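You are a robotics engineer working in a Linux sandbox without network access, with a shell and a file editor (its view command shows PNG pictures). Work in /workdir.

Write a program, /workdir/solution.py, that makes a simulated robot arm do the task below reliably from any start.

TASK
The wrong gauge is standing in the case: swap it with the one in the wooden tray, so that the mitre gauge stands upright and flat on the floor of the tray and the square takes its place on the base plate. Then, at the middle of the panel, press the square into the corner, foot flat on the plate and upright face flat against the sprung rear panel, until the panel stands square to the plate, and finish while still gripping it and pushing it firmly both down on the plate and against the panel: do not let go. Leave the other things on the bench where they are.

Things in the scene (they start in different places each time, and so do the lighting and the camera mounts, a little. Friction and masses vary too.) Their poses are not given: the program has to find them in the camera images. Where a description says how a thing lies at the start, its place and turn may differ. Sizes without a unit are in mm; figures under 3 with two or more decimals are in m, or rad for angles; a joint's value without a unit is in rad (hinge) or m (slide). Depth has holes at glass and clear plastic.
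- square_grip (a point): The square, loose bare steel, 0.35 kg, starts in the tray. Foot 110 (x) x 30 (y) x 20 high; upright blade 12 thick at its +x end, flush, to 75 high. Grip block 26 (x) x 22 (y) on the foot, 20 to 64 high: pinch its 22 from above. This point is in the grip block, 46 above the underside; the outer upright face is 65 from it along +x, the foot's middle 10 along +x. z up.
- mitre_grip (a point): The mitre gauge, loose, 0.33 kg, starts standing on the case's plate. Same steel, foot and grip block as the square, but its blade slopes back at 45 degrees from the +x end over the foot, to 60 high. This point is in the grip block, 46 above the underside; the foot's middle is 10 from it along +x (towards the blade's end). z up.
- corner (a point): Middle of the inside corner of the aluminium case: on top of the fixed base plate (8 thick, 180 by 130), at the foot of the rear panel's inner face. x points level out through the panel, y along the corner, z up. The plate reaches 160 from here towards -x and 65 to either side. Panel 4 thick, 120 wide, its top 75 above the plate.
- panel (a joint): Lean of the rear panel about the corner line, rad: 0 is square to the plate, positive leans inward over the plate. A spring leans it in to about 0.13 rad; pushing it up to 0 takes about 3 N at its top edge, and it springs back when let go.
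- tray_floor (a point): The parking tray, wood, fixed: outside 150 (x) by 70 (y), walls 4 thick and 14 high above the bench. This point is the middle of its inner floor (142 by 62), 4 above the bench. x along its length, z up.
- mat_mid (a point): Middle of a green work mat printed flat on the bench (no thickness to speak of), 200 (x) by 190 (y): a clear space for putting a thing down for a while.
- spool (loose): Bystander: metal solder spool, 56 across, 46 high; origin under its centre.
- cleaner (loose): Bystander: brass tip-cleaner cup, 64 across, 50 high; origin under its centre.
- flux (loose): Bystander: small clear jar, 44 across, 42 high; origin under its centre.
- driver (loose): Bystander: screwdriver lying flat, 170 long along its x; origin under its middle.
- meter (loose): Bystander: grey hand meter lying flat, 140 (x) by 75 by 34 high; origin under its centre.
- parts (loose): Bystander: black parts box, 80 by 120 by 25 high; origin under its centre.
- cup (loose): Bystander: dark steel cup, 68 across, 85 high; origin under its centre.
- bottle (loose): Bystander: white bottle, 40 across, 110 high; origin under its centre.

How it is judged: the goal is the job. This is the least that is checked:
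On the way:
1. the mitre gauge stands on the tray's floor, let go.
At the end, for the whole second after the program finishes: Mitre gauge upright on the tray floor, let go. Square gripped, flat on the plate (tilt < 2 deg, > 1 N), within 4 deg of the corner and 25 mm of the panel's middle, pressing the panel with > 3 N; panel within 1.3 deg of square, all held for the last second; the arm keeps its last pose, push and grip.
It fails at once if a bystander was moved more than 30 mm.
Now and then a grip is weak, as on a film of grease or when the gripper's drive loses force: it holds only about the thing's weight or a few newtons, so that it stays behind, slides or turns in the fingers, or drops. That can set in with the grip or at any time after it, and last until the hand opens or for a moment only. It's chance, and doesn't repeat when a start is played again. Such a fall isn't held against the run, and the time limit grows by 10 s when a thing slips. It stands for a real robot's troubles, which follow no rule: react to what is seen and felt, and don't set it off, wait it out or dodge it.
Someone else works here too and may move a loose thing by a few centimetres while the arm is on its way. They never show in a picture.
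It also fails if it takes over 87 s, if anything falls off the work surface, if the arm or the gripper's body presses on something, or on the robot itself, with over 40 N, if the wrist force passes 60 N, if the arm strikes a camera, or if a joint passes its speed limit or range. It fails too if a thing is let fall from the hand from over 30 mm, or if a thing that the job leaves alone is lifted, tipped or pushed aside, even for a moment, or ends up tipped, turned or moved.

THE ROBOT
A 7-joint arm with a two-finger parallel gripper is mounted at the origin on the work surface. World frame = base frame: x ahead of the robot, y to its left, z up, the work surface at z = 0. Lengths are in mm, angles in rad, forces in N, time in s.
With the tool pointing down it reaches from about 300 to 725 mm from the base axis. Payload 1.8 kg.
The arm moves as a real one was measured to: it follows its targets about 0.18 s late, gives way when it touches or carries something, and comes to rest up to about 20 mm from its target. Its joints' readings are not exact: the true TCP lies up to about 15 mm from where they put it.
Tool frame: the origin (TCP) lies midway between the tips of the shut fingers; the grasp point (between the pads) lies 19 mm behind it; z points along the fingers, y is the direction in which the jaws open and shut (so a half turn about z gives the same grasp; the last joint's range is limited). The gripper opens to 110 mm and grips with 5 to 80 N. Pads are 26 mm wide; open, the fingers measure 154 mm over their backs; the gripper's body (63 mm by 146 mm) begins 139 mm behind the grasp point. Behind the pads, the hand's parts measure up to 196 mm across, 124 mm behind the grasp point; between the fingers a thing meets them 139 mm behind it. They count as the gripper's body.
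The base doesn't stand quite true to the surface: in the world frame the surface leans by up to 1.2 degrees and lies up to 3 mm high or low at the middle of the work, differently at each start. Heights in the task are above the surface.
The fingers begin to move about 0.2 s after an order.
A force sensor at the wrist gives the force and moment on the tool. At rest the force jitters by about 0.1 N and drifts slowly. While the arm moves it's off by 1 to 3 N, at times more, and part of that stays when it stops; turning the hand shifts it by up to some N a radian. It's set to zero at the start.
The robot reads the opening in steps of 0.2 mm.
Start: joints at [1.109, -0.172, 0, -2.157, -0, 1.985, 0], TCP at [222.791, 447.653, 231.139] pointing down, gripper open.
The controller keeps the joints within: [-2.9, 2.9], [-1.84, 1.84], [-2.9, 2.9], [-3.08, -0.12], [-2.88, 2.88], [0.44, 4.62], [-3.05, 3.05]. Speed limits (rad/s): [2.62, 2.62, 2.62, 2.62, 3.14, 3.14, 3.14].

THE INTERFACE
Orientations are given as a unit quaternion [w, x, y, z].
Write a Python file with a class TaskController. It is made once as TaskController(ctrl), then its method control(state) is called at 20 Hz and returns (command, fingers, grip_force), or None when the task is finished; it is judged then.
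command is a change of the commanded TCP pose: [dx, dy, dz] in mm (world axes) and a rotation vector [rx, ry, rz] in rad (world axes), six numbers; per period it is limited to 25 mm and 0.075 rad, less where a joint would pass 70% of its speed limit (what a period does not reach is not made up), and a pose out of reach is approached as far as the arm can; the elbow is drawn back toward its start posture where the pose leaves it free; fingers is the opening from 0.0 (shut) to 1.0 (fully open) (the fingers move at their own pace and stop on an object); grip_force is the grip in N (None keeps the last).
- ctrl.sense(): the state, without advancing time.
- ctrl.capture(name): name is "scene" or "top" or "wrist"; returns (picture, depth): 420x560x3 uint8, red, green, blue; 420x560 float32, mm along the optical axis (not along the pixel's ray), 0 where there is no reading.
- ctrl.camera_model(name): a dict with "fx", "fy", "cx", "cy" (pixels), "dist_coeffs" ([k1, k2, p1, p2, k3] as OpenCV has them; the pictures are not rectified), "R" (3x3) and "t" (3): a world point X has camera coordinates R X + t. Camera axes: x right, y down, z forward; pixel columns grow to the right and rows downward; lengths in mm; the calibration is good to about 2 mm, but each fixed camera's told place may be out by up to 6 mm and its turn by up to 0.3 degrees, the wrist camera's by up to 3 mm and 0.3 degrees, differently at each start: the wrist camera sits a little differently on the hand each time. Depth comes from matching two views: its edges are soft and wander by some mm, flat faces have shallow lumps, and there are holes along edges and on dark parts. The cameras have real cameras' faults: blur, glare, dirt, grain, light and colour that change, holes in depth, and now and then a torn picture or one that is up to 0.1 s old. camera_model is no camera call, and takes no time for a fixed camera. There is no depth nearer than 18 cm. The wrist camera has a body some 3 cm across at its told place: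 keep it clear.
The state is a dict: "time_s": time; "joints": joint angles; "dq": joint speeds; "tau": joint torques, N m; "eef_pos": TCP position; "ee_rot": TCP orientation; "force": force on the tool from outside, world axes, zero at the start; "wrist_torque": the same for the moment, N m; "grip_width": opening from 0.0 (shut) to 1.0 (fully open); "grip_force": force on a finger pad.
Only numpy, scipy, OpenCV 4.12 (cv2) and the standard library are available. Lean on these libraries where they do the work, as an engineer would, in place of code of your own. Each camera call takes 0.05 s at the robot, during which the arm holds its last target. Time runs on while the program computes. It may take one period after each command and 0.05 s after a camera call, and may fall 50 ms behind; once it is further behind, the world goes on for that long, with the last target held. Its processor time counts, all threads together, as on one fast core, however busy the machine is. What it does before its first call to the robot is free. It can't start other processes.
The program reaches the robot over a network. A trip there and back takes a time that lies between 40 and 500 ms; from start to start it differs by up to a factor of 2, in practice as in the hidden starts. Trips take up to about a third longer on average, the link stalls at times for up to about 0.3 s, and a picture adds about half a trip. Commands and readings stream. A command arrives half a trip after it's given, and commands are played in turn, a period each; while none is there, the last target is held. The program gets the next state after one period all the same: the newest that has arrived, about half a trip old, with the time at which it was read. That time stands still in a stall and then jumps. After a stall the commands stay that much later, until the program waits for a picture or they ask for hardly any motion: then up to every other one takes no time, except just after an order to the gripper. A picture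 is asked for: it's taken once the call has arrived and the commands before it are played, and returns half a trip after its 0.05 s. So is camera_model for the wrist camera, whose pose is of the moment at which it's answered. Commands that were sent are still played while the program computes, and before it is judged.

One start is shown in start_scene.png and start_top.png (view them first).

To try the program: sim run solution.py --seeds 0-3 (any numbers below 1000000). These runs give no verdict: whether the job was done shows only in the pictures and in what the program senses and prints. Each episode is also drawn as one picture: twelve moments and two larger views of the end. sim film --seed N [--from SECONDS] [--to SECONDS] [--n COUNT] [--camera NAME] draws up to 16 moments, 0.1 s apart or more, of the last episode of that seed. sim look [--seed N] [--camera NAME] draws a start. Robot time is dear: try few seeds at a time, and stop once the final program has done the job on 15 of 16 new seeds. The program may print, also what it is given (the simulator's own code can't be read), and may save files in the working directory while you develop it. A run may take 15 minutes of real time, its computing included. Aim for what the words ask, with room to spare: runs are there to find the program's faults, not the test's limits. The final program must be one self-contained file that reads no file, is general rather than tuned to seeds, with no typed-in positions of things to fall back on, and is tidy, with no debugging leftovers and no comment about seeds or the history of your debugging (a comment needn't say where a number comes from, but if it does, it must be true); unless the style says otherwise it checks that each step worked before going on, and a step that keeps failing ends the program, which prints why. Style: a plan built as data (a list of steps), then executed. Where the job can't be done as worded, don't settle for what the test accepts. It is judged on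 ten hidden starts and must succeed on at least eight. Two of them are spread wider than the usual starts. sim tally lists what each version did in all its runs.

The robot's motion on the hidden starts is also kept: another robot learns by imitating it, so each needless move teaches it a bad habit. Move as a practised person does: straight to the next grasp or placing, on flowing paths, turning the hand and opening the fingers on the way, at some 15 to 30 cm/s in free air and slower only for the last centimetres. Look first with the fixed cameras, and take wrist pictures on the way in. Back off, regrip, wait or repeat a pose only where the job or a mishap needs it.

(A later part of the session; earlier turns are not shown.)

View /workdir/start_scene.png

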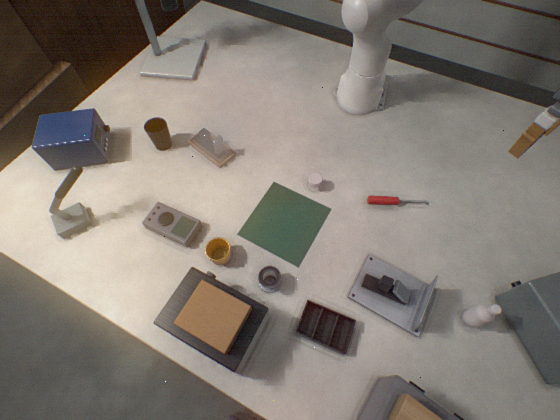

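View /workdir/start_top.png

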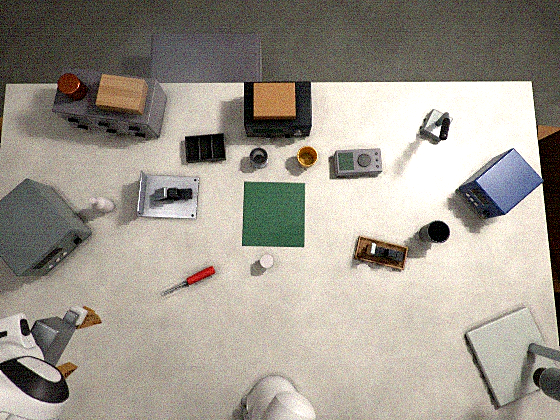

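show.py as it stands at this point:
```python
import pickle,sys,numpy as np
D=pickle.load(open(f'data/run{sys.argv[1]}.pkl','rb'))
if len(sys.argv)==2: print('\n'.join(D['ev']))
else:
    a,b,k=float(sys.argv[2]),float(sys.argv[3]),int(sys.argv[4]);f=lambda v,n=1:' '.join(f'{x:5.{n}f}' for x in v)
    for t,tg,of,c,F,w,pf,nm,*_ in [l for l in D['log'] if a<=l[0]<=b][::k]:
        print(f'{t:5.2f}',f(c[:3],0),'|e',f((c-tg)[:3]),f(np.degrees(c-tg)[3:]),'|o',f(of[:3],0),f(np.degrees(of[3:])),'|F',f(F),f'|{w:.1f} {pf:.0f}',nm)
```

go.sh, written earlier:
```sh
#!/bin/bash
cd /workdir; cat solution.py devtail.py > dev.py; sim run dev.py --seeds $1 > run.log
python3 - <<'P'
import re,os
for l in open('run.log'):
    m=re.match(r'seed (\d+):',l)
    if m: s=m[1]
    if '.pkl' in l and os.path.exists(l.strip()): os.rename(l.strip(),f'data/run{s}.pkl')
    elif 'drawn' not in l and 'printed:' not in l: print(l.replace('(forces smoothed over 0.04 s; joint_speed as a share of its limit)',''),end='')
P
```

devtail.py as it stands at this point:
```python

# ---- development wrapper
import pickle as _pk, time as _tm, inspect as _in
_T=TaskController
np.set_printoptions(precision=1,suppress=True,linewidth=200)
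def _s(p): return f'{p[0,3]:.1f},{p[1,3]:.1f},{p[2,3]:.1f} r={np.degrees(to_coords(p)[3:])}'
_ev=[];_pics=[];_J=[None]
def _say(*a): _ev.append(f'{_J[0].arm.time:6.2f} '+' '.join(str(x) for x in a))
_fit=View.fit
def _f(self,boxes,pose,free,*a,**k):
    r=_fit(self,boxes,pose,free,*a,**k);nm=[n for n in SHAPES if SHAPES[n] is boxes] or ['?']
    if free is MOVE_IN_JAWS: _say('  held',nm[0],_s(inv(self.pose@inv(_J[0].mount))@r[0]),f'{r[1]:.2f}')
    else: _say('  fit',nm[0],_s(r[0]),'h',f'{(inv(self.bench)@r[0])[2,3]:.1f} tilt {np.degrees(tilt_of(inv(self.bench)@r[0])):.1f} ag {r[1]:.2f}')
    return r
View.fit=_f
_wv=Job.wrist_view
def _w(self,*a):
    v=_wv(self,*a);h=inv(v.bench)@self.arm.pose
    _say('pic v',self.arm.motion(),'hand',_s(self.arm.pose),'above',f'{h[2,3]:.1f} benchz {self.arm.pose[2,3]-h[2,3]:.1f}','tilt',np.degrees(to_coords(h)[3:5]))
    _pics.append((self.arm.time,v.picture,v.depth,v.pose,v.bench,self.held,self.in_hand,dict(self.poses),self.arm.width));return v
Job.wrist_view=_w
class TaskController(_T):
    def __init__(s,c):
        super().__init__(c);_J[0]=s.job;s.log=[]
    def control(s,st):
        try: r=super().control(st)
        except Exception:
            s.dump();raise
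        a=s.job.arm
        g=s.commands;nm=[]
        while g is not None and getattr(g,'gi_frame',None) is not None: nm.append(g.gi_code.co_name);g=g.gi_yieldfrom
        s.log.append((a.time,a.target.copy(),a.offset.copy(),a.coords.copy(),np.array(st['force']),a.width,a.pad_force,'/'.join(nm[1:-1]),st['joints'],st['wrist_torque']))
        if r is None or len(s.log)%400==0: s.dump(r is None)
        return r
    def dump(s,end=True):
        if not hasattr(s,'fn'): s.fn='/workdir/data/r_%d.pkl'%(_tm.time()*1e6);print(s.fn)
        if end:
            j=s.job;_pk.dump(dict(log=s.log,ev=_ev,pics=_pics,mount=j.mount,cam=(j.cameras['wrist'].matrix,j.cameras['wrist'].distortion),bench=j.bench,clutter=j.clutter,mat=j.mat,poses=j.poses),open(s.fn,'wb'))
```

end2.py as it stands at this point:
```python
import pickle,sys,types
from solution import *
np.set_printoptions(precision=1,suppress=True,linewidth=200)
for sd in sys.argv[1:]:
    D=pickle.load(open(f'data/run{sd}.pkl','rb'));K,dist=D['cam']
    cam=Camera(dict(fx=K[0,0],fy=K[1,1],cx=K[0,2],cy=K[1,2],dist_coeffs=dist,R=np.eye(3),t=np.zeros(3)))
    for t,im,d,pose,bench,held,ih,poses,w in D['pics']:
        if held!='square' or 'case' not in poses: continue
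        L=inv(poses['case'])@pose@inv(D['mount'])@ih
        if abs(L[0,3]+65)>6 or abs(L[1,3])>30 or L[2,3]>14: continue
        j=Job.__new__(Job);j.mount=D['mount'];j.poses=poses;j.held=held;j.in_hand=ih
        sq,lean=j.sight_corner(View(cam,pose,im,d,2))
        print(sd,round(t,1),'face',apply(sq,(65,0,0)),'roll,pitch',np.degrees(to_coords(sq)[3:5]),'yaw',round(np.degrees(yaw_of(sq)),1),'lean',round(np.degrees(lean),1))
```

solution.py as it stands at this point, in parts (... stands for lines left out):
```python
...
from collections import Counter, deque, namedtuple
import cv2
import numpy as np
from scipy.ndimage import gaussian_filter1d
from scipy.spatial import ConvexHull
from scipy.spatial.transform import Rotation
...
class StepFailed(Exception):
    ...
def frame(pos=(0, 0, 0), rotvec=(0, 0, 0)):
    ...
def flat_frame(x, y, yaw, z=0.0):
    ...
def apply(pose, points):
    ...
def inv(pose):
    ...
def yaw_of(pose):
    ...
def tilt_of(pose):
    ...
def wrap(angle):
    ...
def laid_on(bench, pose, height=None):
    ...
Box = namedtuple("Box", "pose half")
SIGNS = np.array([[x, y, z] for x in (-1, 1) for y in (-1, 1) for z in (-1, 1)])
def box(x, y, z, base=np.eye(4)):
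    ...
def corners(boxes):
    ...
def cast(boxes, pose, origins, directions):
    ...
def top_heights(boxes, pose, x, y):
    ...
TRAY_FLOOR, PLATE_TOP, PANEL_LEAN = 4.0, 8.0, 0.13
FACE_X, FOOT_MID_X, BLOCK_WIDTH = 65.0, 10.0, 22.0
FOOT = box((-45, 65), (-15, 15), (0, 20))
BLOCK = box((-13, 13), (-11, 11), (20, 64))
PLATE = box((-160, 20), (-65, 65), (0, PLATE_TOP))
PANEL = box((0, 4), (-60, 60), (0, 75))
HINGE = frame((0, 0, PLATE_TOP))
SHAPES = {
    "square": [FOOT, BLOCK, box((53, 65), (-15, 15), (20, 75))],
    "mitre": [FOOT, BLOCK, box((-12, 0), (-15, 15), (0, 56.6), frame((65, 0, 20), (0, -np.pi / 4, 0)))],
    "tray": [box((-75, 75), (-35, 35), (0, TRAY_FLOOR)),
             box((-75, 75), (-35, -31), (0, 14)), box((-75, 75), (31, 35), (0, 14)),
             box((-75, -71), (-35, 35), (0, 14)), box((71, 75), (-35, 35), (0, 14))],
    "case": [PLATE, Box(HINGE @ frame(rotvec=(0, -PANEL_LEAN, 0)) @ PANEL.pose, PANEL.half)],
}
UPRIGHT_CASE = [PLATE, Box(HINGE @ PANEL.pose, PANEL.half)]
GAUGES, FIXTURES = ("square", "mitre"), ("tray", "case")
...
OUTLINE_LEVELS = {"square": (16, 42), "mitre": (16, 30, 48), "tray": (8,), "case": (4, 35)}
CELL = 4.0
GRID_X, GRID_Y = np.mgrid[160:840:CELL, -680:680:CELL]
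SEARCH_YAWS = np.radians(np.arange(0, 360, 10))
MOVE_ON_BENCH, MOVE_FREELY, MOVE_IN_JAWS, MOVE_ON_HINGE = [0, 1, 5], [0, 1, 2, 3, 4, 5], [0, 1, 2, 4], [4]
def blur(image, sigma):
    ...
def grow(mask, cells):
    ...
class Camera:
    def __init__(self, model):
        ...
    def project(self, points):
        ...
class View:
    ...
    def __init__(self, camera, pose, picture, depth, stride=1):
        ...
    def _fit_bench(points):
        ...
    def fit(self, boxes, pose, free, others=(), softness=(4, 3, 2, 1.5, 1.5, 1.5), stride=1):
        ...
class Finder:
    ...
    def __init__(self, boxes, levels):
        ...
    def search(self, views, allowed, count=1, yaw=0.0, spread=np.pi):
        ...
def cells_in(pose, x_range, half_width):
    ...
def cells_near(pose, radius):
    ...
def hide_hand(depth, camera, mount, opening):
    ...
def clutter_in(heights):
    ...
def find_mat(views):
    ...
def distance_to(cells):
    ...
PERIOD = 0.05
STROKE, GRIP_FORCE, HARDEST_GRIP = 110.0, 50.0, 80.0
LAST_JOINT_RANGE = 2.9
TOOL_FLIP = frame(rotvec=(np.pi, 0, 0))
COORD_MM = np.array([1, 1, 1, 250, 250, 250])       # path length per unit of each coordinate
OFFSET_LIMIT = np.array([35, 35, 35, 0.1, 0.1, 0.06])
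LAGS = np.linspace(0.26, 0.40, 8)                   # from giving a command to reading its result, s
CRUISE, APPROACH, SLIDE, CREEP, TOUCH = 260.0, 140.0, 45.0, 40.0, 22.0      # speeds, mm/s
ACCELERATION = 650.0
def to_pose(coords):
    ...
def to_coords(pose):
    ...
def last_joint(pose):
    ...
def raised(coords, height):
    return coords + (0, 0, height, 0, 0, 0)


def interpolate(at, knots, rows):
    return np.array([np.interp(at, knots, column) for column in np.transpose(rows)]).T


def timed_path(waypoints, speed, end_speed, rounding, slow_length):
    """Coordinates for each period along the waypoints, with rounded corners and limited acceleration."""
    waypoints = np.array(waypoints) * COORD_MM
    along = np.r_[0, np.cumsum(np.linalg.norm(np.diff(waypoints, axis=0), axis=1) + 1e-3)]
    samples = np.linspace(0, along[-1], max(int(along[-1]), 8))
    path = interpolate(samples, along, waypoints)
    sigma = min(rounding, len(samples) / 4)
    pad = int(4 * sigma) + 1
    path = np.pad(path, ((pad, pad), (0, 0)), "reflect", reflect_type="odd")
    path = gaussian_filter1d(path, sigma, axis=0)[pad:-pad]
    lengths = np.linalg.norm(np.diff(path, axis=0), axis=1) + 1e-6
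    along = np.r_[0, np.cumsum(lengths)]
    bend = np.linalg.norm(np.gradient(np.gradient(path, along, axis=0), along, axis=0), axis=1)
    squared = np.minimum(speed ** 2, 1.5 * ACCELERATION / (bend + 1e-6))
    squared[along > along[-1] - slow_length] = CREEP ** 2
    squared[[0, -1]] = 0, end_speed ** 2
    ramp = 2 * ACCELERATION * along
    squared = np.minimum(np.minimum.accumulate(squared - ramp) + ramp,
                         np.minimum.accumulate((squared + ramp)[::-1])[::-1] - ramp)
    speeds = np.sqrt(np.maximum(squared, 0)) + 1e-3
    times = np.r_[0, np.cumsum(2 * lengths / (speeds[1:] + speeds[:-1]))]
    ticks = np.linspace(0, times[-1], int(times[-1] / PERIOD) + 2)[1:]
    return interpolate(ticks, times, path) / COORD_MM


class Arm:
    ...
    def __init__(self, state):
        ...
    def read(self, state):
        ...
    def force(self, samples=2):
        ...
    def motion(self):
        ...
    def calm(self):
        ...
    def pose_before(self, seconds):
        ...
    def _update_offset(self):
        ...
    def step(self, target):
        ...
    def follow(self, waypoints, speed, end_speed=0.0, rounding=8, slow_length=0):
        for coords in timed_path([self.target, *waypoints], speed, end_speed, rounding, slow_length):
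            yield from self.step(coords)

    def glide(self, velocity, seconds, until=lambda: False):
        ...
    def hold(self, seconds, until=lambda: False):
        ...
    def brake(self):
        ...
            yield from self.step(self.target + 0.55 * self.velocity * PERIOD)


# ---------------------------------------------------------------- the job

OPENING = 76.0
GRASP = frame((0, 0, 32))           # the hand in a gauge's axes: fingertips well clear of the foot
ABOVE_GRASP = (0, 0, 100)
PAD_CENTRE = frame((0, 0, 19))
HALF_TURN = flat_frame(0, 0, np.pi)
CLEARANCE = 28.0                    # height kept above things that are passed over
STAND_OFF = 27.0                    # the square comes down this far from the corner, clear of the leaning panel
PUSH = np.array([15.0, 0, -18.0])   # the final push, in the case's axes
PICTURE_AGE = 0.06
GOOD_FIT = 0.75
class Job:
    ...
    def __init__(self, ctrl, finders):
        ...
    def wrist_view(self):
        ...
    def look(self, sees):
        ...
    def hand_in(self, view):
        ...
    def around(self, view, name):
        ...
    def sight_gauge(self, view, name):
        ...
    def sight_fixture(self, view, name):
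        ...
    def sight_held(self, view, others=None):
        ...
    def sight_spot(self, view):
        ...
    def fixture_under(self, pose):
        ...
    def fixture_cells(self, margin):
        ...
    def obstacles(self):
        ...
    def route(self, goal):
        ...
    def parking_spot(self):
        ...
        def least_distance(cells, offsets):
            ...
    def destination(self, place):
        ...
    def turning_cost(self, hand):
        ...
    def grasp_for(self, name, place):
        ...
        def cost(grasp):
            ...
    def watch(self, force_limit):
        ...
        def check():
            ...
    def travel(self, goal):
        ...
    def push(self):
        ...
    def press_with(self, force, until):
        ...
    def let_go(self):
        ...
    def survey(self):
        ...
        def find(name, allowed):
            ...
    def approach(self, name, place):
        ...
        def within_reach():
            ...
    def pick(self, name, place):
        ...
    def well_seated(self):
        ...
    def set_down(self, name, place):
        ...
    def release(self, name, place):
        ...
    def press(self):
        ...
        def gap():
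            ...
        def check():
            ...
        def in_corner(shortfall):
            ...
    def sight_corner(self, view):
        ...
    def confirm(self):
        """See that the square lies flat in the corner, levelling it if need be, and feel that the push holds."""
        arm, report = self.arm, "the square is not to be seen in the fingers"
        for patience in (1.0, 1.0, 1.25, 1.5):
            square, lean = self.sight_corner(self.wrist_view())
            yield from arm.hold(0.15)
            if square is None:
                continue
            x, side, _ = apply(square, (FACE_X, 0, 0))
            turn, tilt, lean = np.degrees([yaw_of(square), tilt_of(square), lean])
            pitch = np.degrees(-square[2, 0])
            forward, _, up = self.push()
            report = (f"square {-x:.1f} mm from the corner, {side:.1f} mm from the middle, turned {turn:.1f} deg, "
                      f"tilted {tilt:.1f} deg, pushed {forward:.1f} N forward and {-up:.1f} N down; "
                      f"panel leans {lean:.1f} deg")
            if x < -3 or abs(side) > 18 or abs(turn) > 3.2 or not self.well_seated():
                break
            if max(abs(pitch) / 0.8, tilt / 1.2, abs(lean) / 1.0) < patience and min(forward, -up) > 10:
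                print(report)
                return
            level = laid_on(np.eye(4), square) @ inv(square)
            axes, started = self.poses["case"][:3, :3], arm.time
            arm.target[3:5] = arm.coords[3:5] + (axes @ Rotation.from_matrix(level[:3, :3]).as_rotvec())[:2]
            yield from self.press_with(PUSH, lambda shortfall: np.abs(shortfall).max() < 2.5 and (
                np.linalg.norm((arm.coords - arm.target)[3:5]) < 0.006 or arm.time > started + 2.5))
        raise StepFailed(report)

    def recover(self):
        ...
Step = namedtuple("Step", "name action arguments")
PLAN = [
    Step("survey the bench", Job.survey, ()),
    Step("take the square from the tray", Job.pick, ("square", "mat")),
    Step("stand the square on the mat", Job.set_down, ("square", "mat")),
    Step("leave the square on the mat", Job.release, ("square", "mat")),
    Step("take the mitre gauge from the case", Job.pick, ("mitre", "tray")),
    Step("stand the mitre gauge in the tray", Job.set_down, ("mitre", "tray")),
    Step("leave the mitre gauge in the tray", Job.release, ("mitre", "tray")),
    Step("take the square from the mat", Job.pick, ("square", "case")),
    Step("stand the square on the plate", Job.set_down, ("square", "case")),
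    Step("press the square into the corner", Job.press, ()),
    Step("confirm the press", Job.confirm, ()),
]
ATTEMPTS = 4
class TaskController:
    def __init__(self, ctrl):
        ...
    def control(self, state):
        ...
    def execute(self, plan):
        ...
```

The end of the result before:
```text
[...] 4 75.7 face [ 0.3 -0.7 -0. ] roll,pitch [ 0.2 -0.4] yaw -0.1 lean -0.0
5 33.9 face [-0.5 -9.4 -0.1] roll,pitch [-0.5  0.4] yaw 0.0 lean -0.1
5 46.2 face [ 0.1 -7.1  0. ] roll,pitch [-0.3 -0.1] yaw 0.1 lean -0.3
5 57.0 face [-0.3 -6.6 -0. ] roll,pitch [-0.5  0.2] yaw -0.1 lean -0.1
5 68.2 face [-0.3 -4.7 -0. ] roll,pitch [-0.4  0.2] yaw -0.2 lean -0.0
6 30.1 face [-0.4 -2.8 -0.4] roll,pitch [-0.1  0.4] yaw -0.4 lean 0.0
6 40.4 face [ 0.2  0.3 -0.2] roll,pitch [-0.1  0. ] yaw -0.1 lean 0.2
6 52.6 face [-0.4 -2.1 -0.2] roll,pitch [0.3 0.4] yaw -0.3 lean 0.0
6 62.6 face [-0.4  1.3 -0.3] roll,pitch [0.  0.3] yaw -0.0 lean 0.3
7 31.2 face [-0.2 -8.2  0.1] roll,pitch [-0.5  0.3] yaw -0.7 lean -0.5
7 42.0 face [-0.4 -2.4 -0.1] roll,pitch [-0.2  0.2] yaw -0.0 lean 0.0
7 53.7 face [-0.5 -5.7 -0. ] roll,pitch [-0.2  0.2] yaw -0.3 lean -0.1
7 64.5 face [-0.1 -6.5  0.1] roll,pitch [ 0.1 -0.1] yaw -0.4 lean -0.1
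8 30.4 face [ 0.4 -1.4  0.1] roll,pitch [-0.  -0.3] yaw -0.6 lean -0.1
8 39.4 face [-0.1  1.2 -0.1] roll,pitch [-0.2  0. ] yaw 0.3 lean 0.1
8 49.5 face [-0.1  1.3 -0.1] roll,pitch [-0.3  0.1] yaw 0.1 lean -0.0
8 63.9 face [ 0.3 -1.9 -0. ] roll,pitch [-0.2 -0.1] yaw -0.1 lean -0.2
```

```bash
cd /workdir; sed -i 's/(1.0, 1.0, 1.25, 1.5)/(1.0, 1.0, 1.25, 1.25)/' solution.py; sed -i 's/L\[2,3\]>14/L[2,3]>18/' end2.py; python3 end2.py 3 | tail -1; sed -i 's/a.pad_force,/a.pad_forces[-1],/' devtail.py; ./go.sh 9-16
```

```text
3 75.8 face [ 0.6 -2.   0.1] roll,pitch [-0.1  1.6] yaw -0.2 lean -2.1
seed 9: ran (31.77 s, 0.54 s of it while the program computed)
  peaks : {'wrist_N': 19.79, 'joint_speed': 0.28}
    square -0.1 mm from the corner, -10.4 mm from the middle, turned -0.1 deg, tilted 0.6 deg, pushed 14.0 N forward and 19.1 N down; panel leans -0.6 deg
    done after 30.4 s
seed 10: ran (33.72 s, 0.64 s of it while the program computed)
  peaks : {'wrist_N': 23.79, 'joint_speed': 0.31}
    square -0.1 mm from the corner, -0.7 mm from the middle, turned -0.5 deg, tilted 0.5 deg, pushed 15.8 N forward and 19.1 N down; panel leans -0.2 deg
    done after 32.3 s
seed 11: ran (31.46 s, 0.57 s of it while the program computed)
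  peaks : {'wrist_N': 20.12, 'joint_speed': 0.32}
    square -0.6 mm from the corner, 1.8 mm from the middle, turned 0.2 deg, tilted 0.3 deg, pushed 15.2 N forward and 17.2 N down; panel leans -0.5 deg
    done after 30.1 s
seed 12: ran (29.13 s, 0.64 s of it while the program computed)
  peaks : {'wrist_N': 18.54, 'joint_speed': 0.21}
    square 0.3 mm from the corner, -7.3 mm from the middle, turned -0.1 deg, tilted 0.6 deg, pushed 14.5 N forward and 16.7 N down; panel leans -0.2 deg
    done after 27.8 s
seed 13: ran (31.78 s, 0.61 s of it while the program computed)
  peaks : {'wrist_N': 19.88, 'joint_speed': 0.22}
    square 0.2 mm from the corner, -8.3 mm from the middle, turned -0.2 deg, tilted 0.5 deg, pushed 14.3 N forward and 17.9 N down; panel leans 0.0 deg
    done after 30.4 s
seed 14: ran (33.66 s, 0.68 s of it while the program computed)
  peaks : {'wrist_N': 18.73, 'joint_speed': 0.27}
    5.1 s: 'stand the square on the mat' failed: the grip has gone weak
    square -0.4 mm from the corner, -9.3 mm from the middle, turned 0.1 deg, tilted 0.6 deg, pushed 13.2 N forward and 16.3 N down; panel leans -0.2 deg
    done after 32.3 s
seed 15: ran (30.02 s, 0.56 s of it while the program computed)
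  peaks : {'wrist_N': 19.25, 'joint_speed': 0.28}
    square 0.5 mm from the corner, 3.1 mm from the middle, turned 0.1 deg, tilted 0.1 deg, pushed 14.4 N forward and 17.2 N down; panel leans 0.2 deg
    done after 28.7 s
seed 16: ran (28.52 s, 0.53 s of it while the program computed)
  peaks : {'wrist_N': 18.75, 'joint_speed': 0.28}
    square -0.3 mm from the corner, -9.4 mm from the middle, turned -0.1 deg, tilted 0.5 deg, pushed 14.0 N forward and 16.7 N down; panel leans -0.5 deg
    done after 27.2 s
8 run
```

```bash
cd /workdir; cat > plot.py <<'E'
import pickle,sys,numpy as np,cv2
R=[]
for sd in sys.argv[1:]:
    D=pickle.load(open(f'data/run{sd}.pkl','rb'));L=D['log']
    t=np.array([l[0] for l in L]);k=np.r_[True,np.diff(t)>0.01];L=[l for l,a in zip(L,k) if a];t=t[k]
    c=np.array([l[3] for l in L]);F=np.array([l[4] for l in L]);w=np.array([l[5] for l in L])
    v=np.linalg.norm(np.gradient(c[:,:3],t,axis=0),axis=1)
    I=np.full((240,1900,3),255,np.uint8);sx=1450/max(34,t[-1])
    for g in range(0,90,2):cv2.line(I,(int(g*sx),0),(int(g*sx),240),(225,225,225));cv2.putText(I,str(g),(int(g*sx),236),0,.35,(0,0,0))
    def pl(y,col):cv2.polylines(I,[np.c_[t*sx,225-y].astype(np.int32)],False,col,1,16)
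    pl(v*.6,(0,0,0));pl(c[:,2],(255,0,0));pl(np.hypot(F[:,0],F[:,1])*10,(0,0,255));pl(F[:,2]*5+150,(0,160,0));pl(w*.3,(200,0,200))
    cv2.putText(I,sd,(5,15),0,.6,(0,0,0))
    cv2.polylines(I,[np.c_[1680-c[:,1]*.45,225-c[:,2]*.9].astype(np.int32)],False,(0,0,0),1,16)
    R.append(I)
    print(sd,'q7',min(l[8][6] for l in L).round(2),[e.split('held')[1] for e in D['ev'] if 'held' in e][::2][:3])
cv2.imwrite('a.png',np.vstack(R))
E
python3 plot.py 9 10 11 12 13 14 15 16; python3 show.py 9 24 31 4
```

View /workdir/a.png

```text
9 q7 -2.13 [' square -2.8,-1.2,-31.0 r=[0.  0.4 0. ] 0.98', ' mitre 0.6,-1.2,-28.9 r=[-0.   0.5 -0. ] 1.00', ' square 1.5,-1.3,-28.6 r=[-0.  -0.6 -0. ] 0.99']
10 q7 -2.49 [' square -2.1,1.8,-34.4 r=[-0.  0.  0.] 0.98', ' mitre -2.3,2.2,-32.5 r=[0.  0.2 0. ] 0.99', ' square 1.1,2.0,-32.7 r=[ 0.  -0.3  0. ] 0.98']
11 q7 -2.1 [' square 1.1,-1.3,-32.3 r=[-0.   0.3  0. ] 0.99', ' mitre 1.3,-0.9,-30.3 r=[ 0. -0. -0.] 1.00', ' square 2.1,-1.0,-32.6 r=[-0.  -0.7 -0. ] 1.00']
12 q7 -1.88 [' square -2.3,0.3,-27.8 r=[0.  0.4 0. ] 0.98', ' mitre 0.2,0.2,-31.8 r=[ 0.   0.9 -0. ] 0.99', ' square -0.9,0.1,-32.2 r=[0.  0.2 0. ] 0.99']
13 q7 -2.06 [' square -0.9,-1.4,-32.8 r=[ 0.  -0.1  0. ] 0.99', ' mitre 0.9,-1.4,-28.8 r=[-0.   0.4  0. ] 0.99', ' square -1.0,-1.3,-32.2 r=[-0.   0.3  0. ] 0.99']
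14 q7 -2.39 [' square -3.9,-0.6,-31.6 r=[-0.   0.5  0. ] 0.99', ' square -1.8,-0.9,-30.4 r=[-0.   0.5  0. ] 0.99', ' mitre 0.9,0.1,-30.9 r=[ 0.   0.8 -0. ] 1.00']
15 q7 -2.01 [' square 2.5,2.8,-33.2 r=[-0. -0.  0.] 0.98', ' mitre -1.2,2.9,-33.2 r=[0.  0.4 0. ] 0.98', ' square 1.3,2.9,-33.4 r=[ 0.  -0.1  0. ] 0.98']
16 q7 -2.03 [' square 1.4,0.7,-32.3 r=[ 0.  -0.4 -0. ] 0.99', ' mitre -0.5,0.6,-30.5 r=[-0.   0.6  0. ] 0.99', ' square -1.4,0.3,-33.5 r=[-0.   0.5  0. ] 0.99']
24.02   598   -65   126 |e   5.3  74.8 -14.5   0.2  -0.7  -1.5 |o     1    -2     4  -0.7  -0.7  -0.3 |F  -0.3   0.4  -3.8 |19.9 50 set_down/travel/follow
24.21   593  -114   135 |e   4.7  76.8  -5.9  -0.1  -0.8  -1.4 |o     1    -2     4  -0.6  -0.6  -0.1 |F   0.6  -0.6  -4.8 |19.9 50 set_down/travel/follow
24.41   584  -164   134 |e  -1.3  66.0  -1.0  -0.3  -0.7  -1.1 |o     2    -2     5  -0.6  -0.5   0.1 |F   0.4  -0.5  -5.0 |19.9 50 set_down/travel/follow
24.61   578  -213   133 |e  -6.0  30.4  28.6  -0.8  -0.4  -0.9 |o     3    -2     6  -0.5  -0.5   0.2 |F  -0.6  -0.6  -4.7 |19.9 50 set_down/travel/follow
24.82   572  -243   120 |e -11.5   2.9  35.9  -0.9   0.4  -0.8 |o     5    -2     6  -0.3  -0.5   0.4 |F  -0.9  -0.8  -3.9 |19.9 50 set_down/travel/follow
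25.02   573  -247    91 |e -10.8  -1.7  14.3  -0.8   1.2  -0.6 |o     8    -1     6  -0.0  -0.8   0.6 |F  -0.5  -0.3  -4.8 |19.9 50 set_down/travel/glide
25.38   579  -243    68 |e  -4.7   2.6  -1.2  -0.5   1.0  -0.1 |o    11    -2     8   0.2  -1.4   0.7 |F   0.0   0.5  -5.6 |19.9 50 set_down/follow
25.58   580  -244    68 |e  -3.4   1.5  13.8  -0.4   0.7  -0.1 |o    13    -3    10   0.4  -1.7   0.7 |F  -0.4  -0.4  -4.1 |19.9 50 set_down/follow
25.77   583  -245    66 |e  -1.1   0.3  19.2  -0.2   0.2  -0.0 |o    13    -3    10   0.4  -1.7   0.7 |F  -0.7  -0.4  -3.3 |19.9 50 set_down/glide
25.98   585  -247    54 |e   1.2  -1.1  11.2  -0.1   0.0  -0.0 |o    12    -2    10   0.5  -1.7   0.7 |F   0.0   0.2  -4.2 |19.9 50 set_down/glide
26.07   585  -247    48 |e   1.2  -0.9  10.1  -0.0   0.1   0.0 |o    12    -2    10   0.5  -1.7   0.7 |F  -0.1  -0.3  -4.9 |19.9 50 set_down/glide
26.38   585  -246    43 |e   1.9  -2.5   7.8   0.1   0.1   0.0 |o    12    -2    10   0.4  -1.8   0.7 |F  -1.5  -0.2  -1.6 |19.9 50 press/glide
26.58   585  -246    42 |e   3.4 -11.4   8.0   0.2   0.1   0.0 |o    12    -2    10   0.3  -1.9   0.7 |F  -2.3   0.3   1.3 |19.9 50 press/glide
26.78   585  -246    42 |e   5.0 -20.1   8.2   0.3   0.1   0.0 |o    12    -2    10   0.2  -1.9   0.7 |F  -3.8  -1.7   3.0 |19.9 50 press/glide
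26.98   586  -245    42 |e   6.9 -28.4   8.4   0.3  -0.1   0.1 |o    12    -2    10   0.1  -1.8   0.7 |F  -3.4  -3.8   3.2 |19.9 50 press/glide
27.18   589  -239    42 |e  11.9 -31.1   8.6   0.2  -0.7   0.7 |o    12    -2    10  -0.0  -1.5   0.4 |F  -0.7  -4.4   2.1 |19.9 50 press/glide
27.38   591  -231    42 |e  15.8 -29.0   8.3   0.3  -1.2   1.3 |o    12    -2    10   0.2  -0.9  -0.2 |F  -0.1  -4.2   2.2 |19.9 50 press/press_with/glide
27.57   591  -223    42 |e  17.5 -26.4   8.1   0.2  -1.1   1.2 |o    12    -2    10   0.2  -0.5  -0.6 |F  -0.2  -5.0   1.8 |19.9 50 press/press_with/glide
27.77   591  -220    42 |e  18.7 -28.5   8.1   0.1  -1.0   0.7 |o    12    -2    10   0.4  -0.1  -0.8 |F  -0.2  -5.8   1.5 |19.9 50 press/press_with/glide
27.98   591  -218    42 |e  20.0 -31.1   8.1  -0.1  -0.9   0.3 |o    12    -2    10   0.5   0.3  -0.9 |F  -0.9  -6.9   1.9 |19.9 50 press/press_with/glide
28.18   590  -216    42 |e  21.4 -33.4   8.3  -0.3  -0.8   0.0 |o    12    -2    10   0.8   0.6  -0.9 |F  -0.8  -8.2   1.6 |19.9 50 press/press_with/glide
28.38   590  -216    43 |e  23.0 -36.5   8.5  -0.5  -0.7   0.0 |o    12    -2    10   1.1   0.9  -0.9 |F   0.0  -9.4   1.6 |19.9 50 press/press_with/glide
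28.58   590  -216    43 |e  24.4 -38.9   8.8  -0.6  -0.7   0.0 |o    12    -2    10   1.3   1.2  -0.9 |F   0.4 -10.4   1.2 |19.9 50 press/press_with/glide
28.77   590  -216    43 |e  25.4 -40.6  14.9  -0.6  -0.7  -0.0 |o    12    -2    10   1.6   1.5  -0.9 |F   0.8 -11.4   1.2 |19.9 50 press/press_with/glide
28.98   590  -216    43 |e  26.2 -41.9  21.0  -0.6  -0.6  -0.0 |o    12    -2    10   1.9   1.8  -0.9 |F   1.3 -12.0   1.4 |19.9 50 press/press_with/glide
29.18   590  -215    43 |e  26.6 -42.8  26.9  -0.6  -0.6  -0.0 |o    12    -2    10   2.1   2.0  -0.8 |F   1.9 -12.9   2.7 |19.9 50 press/press_with/glide
29.38   590  -215    43 |e  26.6 -43.3  32.5  -0.6  -0.6  -0.0 |o    12    -2    10   2.4   2.3  -0.8 |F   2.7 -13.6   4.1 |19.9 50 press/press_with/glide
29.57   590  -215    42 |e  26.3 -43.3  36.7  -0.6  -0.6  -0.0 |o    12    -2    10   2.6   2.5  -0.8 |F   3.3 -14.5   6.5 |19.9 50 press/press_with/glide
29.78   589  -216    42 |e  25.2 -43.1  39.5  -0.6  -0.6  -0.1 |o    12    -2    10   2.8   2.7  -0.8 |F   4.5 -14.8   8.8 |19.9 50 press/press_with/glide
30.25   590  -216    41 |e  24.7 -43.3  40.4  -0.5  -0.6  -0.1 |o    12    -2    10   3.1   3.0  -0.7 |F   4.2 -14.2  11.0 |19.9 50 confirm/hold/glide
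```

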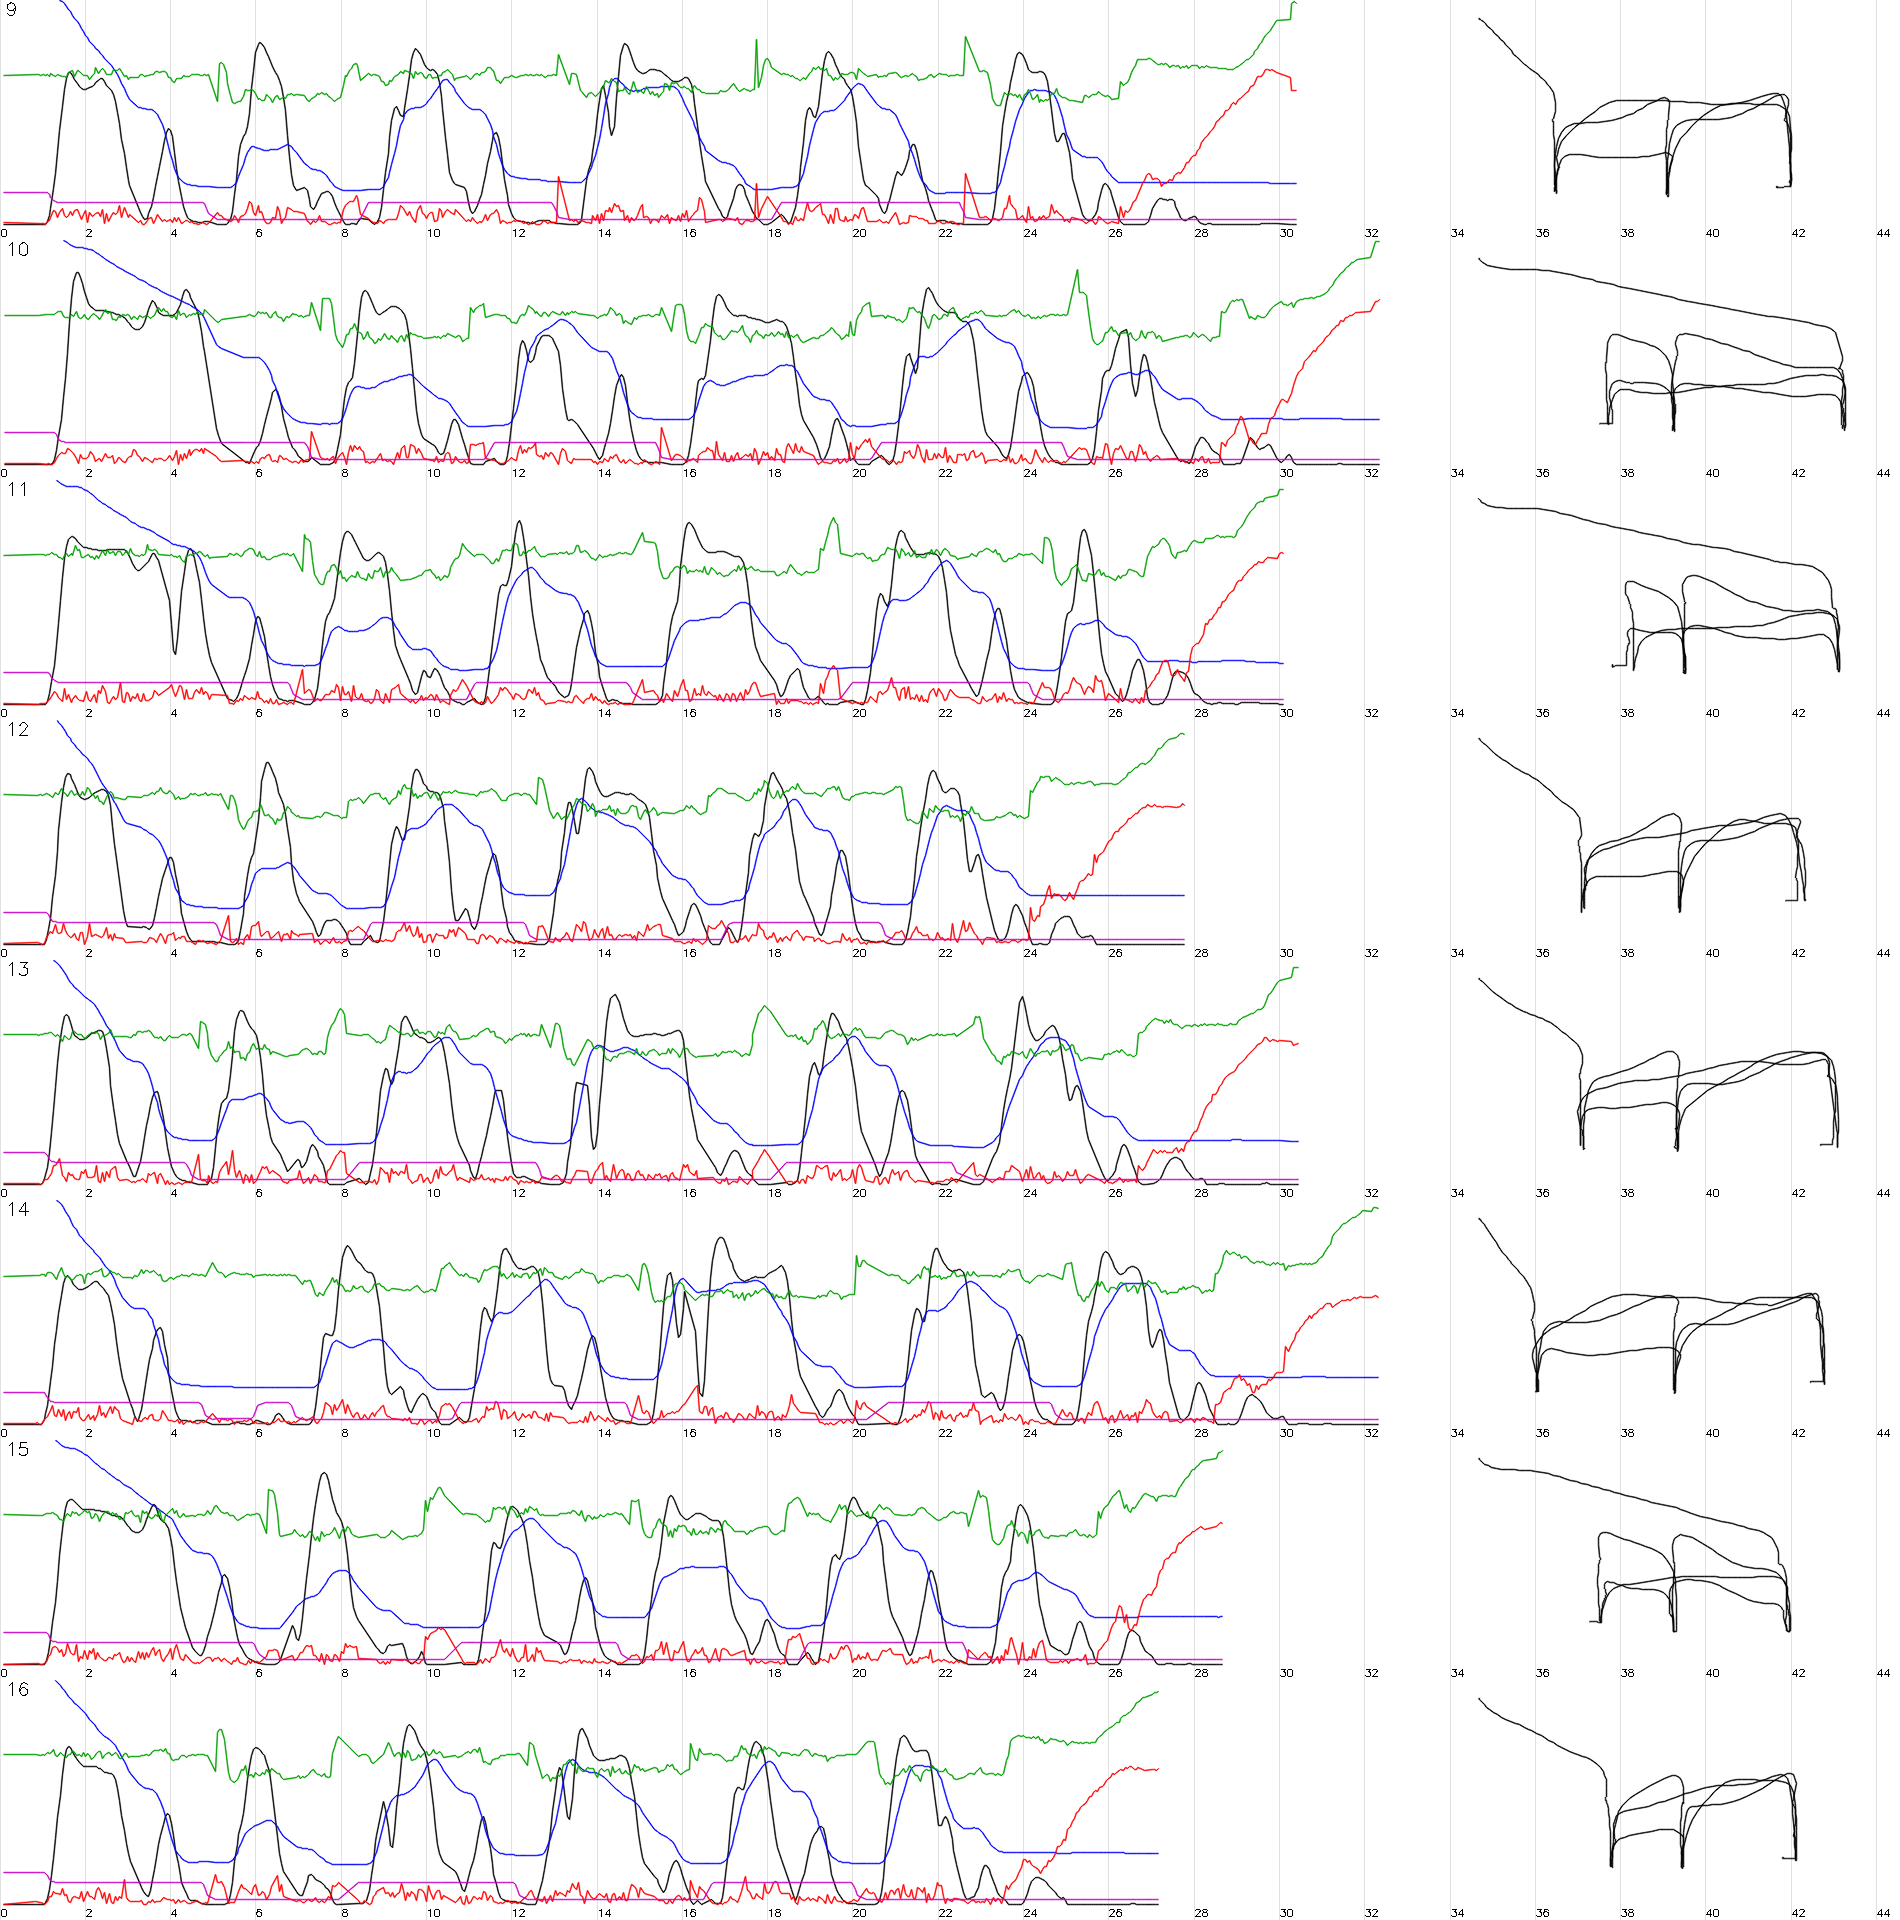

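```bash
cd /workdir; python3 - <<'E'
exec(open('ed.py').read())
rep("def timed_path(waypoints, speed, end_speed, rounding, slow_length):","def timed_path(waypoints, start_speed, speed, end_speed, rounding, slow_length):")
rep("squared[[0, -1]] = 0, end_speed ** 2","squared[[0, -1]] = start_speed ** 2, end_speed ** 2")
rep("        for coords in timed_path([self.target, *waypoints], speed,","        start_speed = min(np.linalg.norm(self.velocity[:3]), CREEP)\n        for coords in timed_path([self.target, *waypoints], start_speed, speed,")
rep("ABOVE_GRASP = (0, 0, 100)","ABOVE_GRASP = (0, 0, 92)")
save()
d=open('devtail.py').read()
d=d.replace("        a=s.job.arm\n","""        a=s.job.arm
        if r is None and s.job.held and s.after<26:
            s.after+=1;r=(np.zeros(6),0.,None)
            if s.after==26:
                j=s.job;sq,ln=j.sight_corner(j.wrist_view());print('  AFTER',None if sq is None else (apply(sq,(65,0,0)),np.degrees(to_coords(sq)[3:5]),round(float(np.degrees(yaw_of(sq))),1)),'lean',round(np.degrees(ln),1),'push',j.push())
        if _FAULT and r is not None and s.job.held and not s.done:
            j=s.job;n=sum(1 for x in [0]) 
            if j.contact: s.from_=a.coords[:2].copy()
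            dist=np.linalg.norm(a.coords[:2]-s.from_)
            if j.held!=s.last: s.k+=1;s.last=j.held
            if s.k==s.which and dist>s.at:
                s.n+=1;r=(r[0],(25 if s.n<4 else 0)/110,r[2])
                if s.n==1: print(f'  INJECT drop at {a.time:.1f} carry {s.k} dist {dist:.0f}',a.coords[:3])
                if s.n==1: s.t0=a.time
                if s.n<6: r=(r[0],26/110,r[2])
                else: s.done=True
""")
d=d.replace("s.log=[]","s.log=[];s.after=0;s.done=False;s.k=0;s.last=None;s.n=0;_r=np.random.default_rng(int(_tm.time()*1e6)%2**31);s.which=_r.integers(1,4);s.at=_r.uniform(0,140)*(2.5 if s.which==2 else 1)")
d=d.replace("_T=TaskController","_T=TaskController;_FAULT=False")
open('devtail.py','w').write(d)
E
sed -i 's/cat solution.py devtail.py > dev.py;/cat solution.py devtail.py > dev.py; [ -n "$2" ] \&\& sed -i "s\/_FAULT=False\/_FAULT=True\/" dev.py;/' go.sh
python3 - <<'E'
import pickle,re
for s in range(3,17):
    D=pickle.load(open(f'/workdir/data/run{s}.pkl','rb'))
    f=[e.split()[3] for e in D['ev'] if 'fit square' in e][:3];print(s,f)
E
./go.sh 20-27 f
```

```text
3 ['425.3,327.0,6.4', '594.4,-28.1,3.9', '594.2,-29.3,4.0']
4 ['509.4,-185.2,9.2', '582.3,2.7,4.7', '581.8,1.2,4.3']
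5 ['609.2,294.4,11.9', '570.3,-18.0,1.2', '570.8,-19.3,0.5']
6 ['504.2,-282.8,12.1', '610.7,-4.5,7.8', '611.5,-6.7,7.6']
7 ['490.5,235.2,12.8', '590.6,19.5,6.9', '589.9,18.3,6.4']
8 ['515.4,-331.6,10.5', '574.5,-23.1,4.1', '575.6,-25.7,3.3']
9 ['532.1,274.6,6.5', '605.6,26.0,3.0', '605.9,25.3,2.1']
10 ['536.2,-363.3,5.1', '514.7,13.1,4.0', '514.3,10.9,3.5']
11 ['428.6,-350.5,7.6', '589.0,-10.3,1.5', '589.1,-12.4,1.9']
12 ['509.0,216.3,7.9', '584.8,-0.6,7.9', '584.6,-2.1,7.5']
13 ['490.7,219.5,11.2', '572.2,4.8,4.7', '573.7,2.8,4.7']
14 ['545.1,315.1,7.1', '545.7,315.8,6.3', '574.8,10.9,4.4']
15 ['428.7,-236.2,2.9', '550.7,16.6,4.0', '550.5,13.9,3.9']
16 ['450.5,154.0,10.6', '558.4,-4.5,7.8', '558.8,-6.3,7.8']
seed 20: ran (34.75 s, 0.64 s of it while the program computed)
  peaks : {'wrist_N': 19.83, 'joint_speed': 0.36}
      INJECT drop at 22.1 carry 3 dist 112 [ 553.4 -140.8  151.7]
    22.7 s: 'stand the square on the plate' failed: the square slipped out of the fingers
    square 0.1 mm from the corner, -8.0 mm from the middle, turned -0.5 deg, tilted 0.4 deg, pushed 13.7 N forward and 16.9 N down; panel leans -0.4 deg
    done after 31.9 s
      AFTER (array([ 0.1, -7.9, -0.3]), array([-0.4,  0.3]), -0.3) lean -0.5 push [ 13.8  -0.7 -17. ]
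seed 21: ran (34.03 s, 4.18 s of it while the program computed)
  peaks : {'wrist_N': 5.21, 'joint_speed': 0.32}
      INJECT drop at 7.7 carry 1 dist 12 [ 519.1 -194.1   89. ]
    8.4 s: 'stand the square on the mat' failed: the square slipped out of the fingers
    15.9 s: 'take the square from the tray' failed: the square is not to be seen standing where it was
    22.5 s: 'take the square from the tray' failed: the square is not to be seen standing where it was
    27.5 s: 'take the square from the tray' failed: the square is not to be seen standing where it was
    32.5 s: 'take the square from the tray' failed: the square is not to be seen standing where it was
    giving up: 'take the square from the tray' failed 4 times
seed 22: ran (36.48 s, 0.65 s of it while the program computed)
  peaks : {'wrist_N': 19.79, 'joint_speed': 0.29}
      INJECT drop at 23.9 carry 3 dist 132 [ 574.2 -114.6  140.4]
    24.5 s: 'stand the square on the plate' failed: the square slipped out of the fingers
    square -0.3 mm from the corner, -8.5 mm from the middle, turned -0.1 deg, tilted 0.5 deg, pushed 14.3 N forward and 17.4 N down; panel leans -0.4 deg
    done after 33.6 s
      AFTER (array([ 0.5, -8.7, -0.2]), array([-0.4,  0.2]), -0.1) lean -0.4 push [ 14.2  -1.1 -17.8]
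seed 23: ran (41.1 s, 0.72 s of it while the program computed)
  peaks : {'wrist_N': 24.51, 'joint_speed': 0.3}
      INJECT drop at 26.2 carry 3 dist 111 [568.  100.8  86.3]
    26.8 s: 'stand the square on the plate' failed: the square slipped out of the fingers
    square -0.2 mm from the corner, -1.4 mm from the middle, turned -0.3 deg, tilted 0.2 deg, pushed 15.4 N forward and 17.9 N down; panel leans 0.2 deg
    done after 38.3 s
      AFTER (array([ 0.1, -1. , -0.3]), array([-0.1, -0.1]), 0.1) lean 0.1 push [ 15.5  -0.9 -17.7]
seed 24: ran (38.43 s, 0.62 s of it while the program computed)
  peaks : {'wrist_N': 18.31, 'joint_speed': 0.33}
      INJECT drop at 6.5 carry 1 dist 24 [605.  249.2  86.7]
    7.2 s: 'stand the square on the mat' failed: the square slipped out of the fingers
    square -0.4 mm from the corner, -8.7 mm from the middle, turned -0.0 deg, tilted 0.5 deg, pushed 14.2 N forward and 16.6 N down; panel leans -0.5 deg
    done after 35.5 s
      AFTER (array([ 0.2, -8.8, -0.5]), array([-0.4,  0.5]), 0.0) lean -0.5 push [ 13.8  -0.  -17.3]
seed 25: ran (48.1 s, 3.35 s of it while the program computed)
  peaks : {'wrist_N': 5.47, 'joint_speed': 0.29}
      INJECT drop at 24.1 carry 3 dist 65 [558.3  54.4  76.5]
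    24.7 s: 'stand the square on the plate' failed: the square slipped out of the fingers
    30.4 s: 'take the square from the mat' failed: the square is not to be seen standing where it was
    35.5 s: 'take the square from the mat' failed: the square is not to be seen standing where it was
    41.5 s: 'take the square from the mat' failed: the square is not to be seen standing where it was
    46.6 s: 'take the square from the mat' failed: the square is not to be seen standing where it was
    giving up: 'take the square from the mat' failed 4 times
seed 26: ran (39.29 s, 0.61 s of it while the program computed)
  peaks : {'wrist_N': 20.92, 'joint_speed': 0.34}
      INJECT drop at 24.9 carry 3 dist 17 [497.4  -6.9  66.6]
    25.5 s: 'stand the square on the plate' failed: the square slipped out of the fingers
    square -0.1 mm from the corner, -0.9 mm from the middle, turned -0.8 deg, tilted 0.2 deg, pushed 14.8 N forward and 16.0 N down; panel leans 0.2 deg
    done after 36.5 s
      AFTER (array([-0. , -0.7, -0.3]), array([0.1, 0.1]), -0.6) lean 0.2 push [ 15.   -1.9 -17.9]
seed 27: ran (39.31 s, 0.56 s of it while the program computed)
  peaks : {'wrist_N': 20.78, 'joint_speed': 0.21}
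      INJECT drop at 15.3 carry 2 dist 162 [ 540.4 -120.5  135.7]
    15.9 s: 'stand the mitre gauge in the tray' failed: the mitre slipped out of the fingers
    square -0.4 mm from the corner, -11.5 mm from the middle, turned -0.0 deg, tilted 0.5 deg, pushed 14.1 N forward and 18.1 N down; panel leans -0.2 deg
    done after 36.3 s
      AFTER (array([  0.6, -11.8,  -0.1]), array([-0.6, -0.1]), -0.2) lean -0.2 push [ 14.   -0.6 -18.4]
8 run
```

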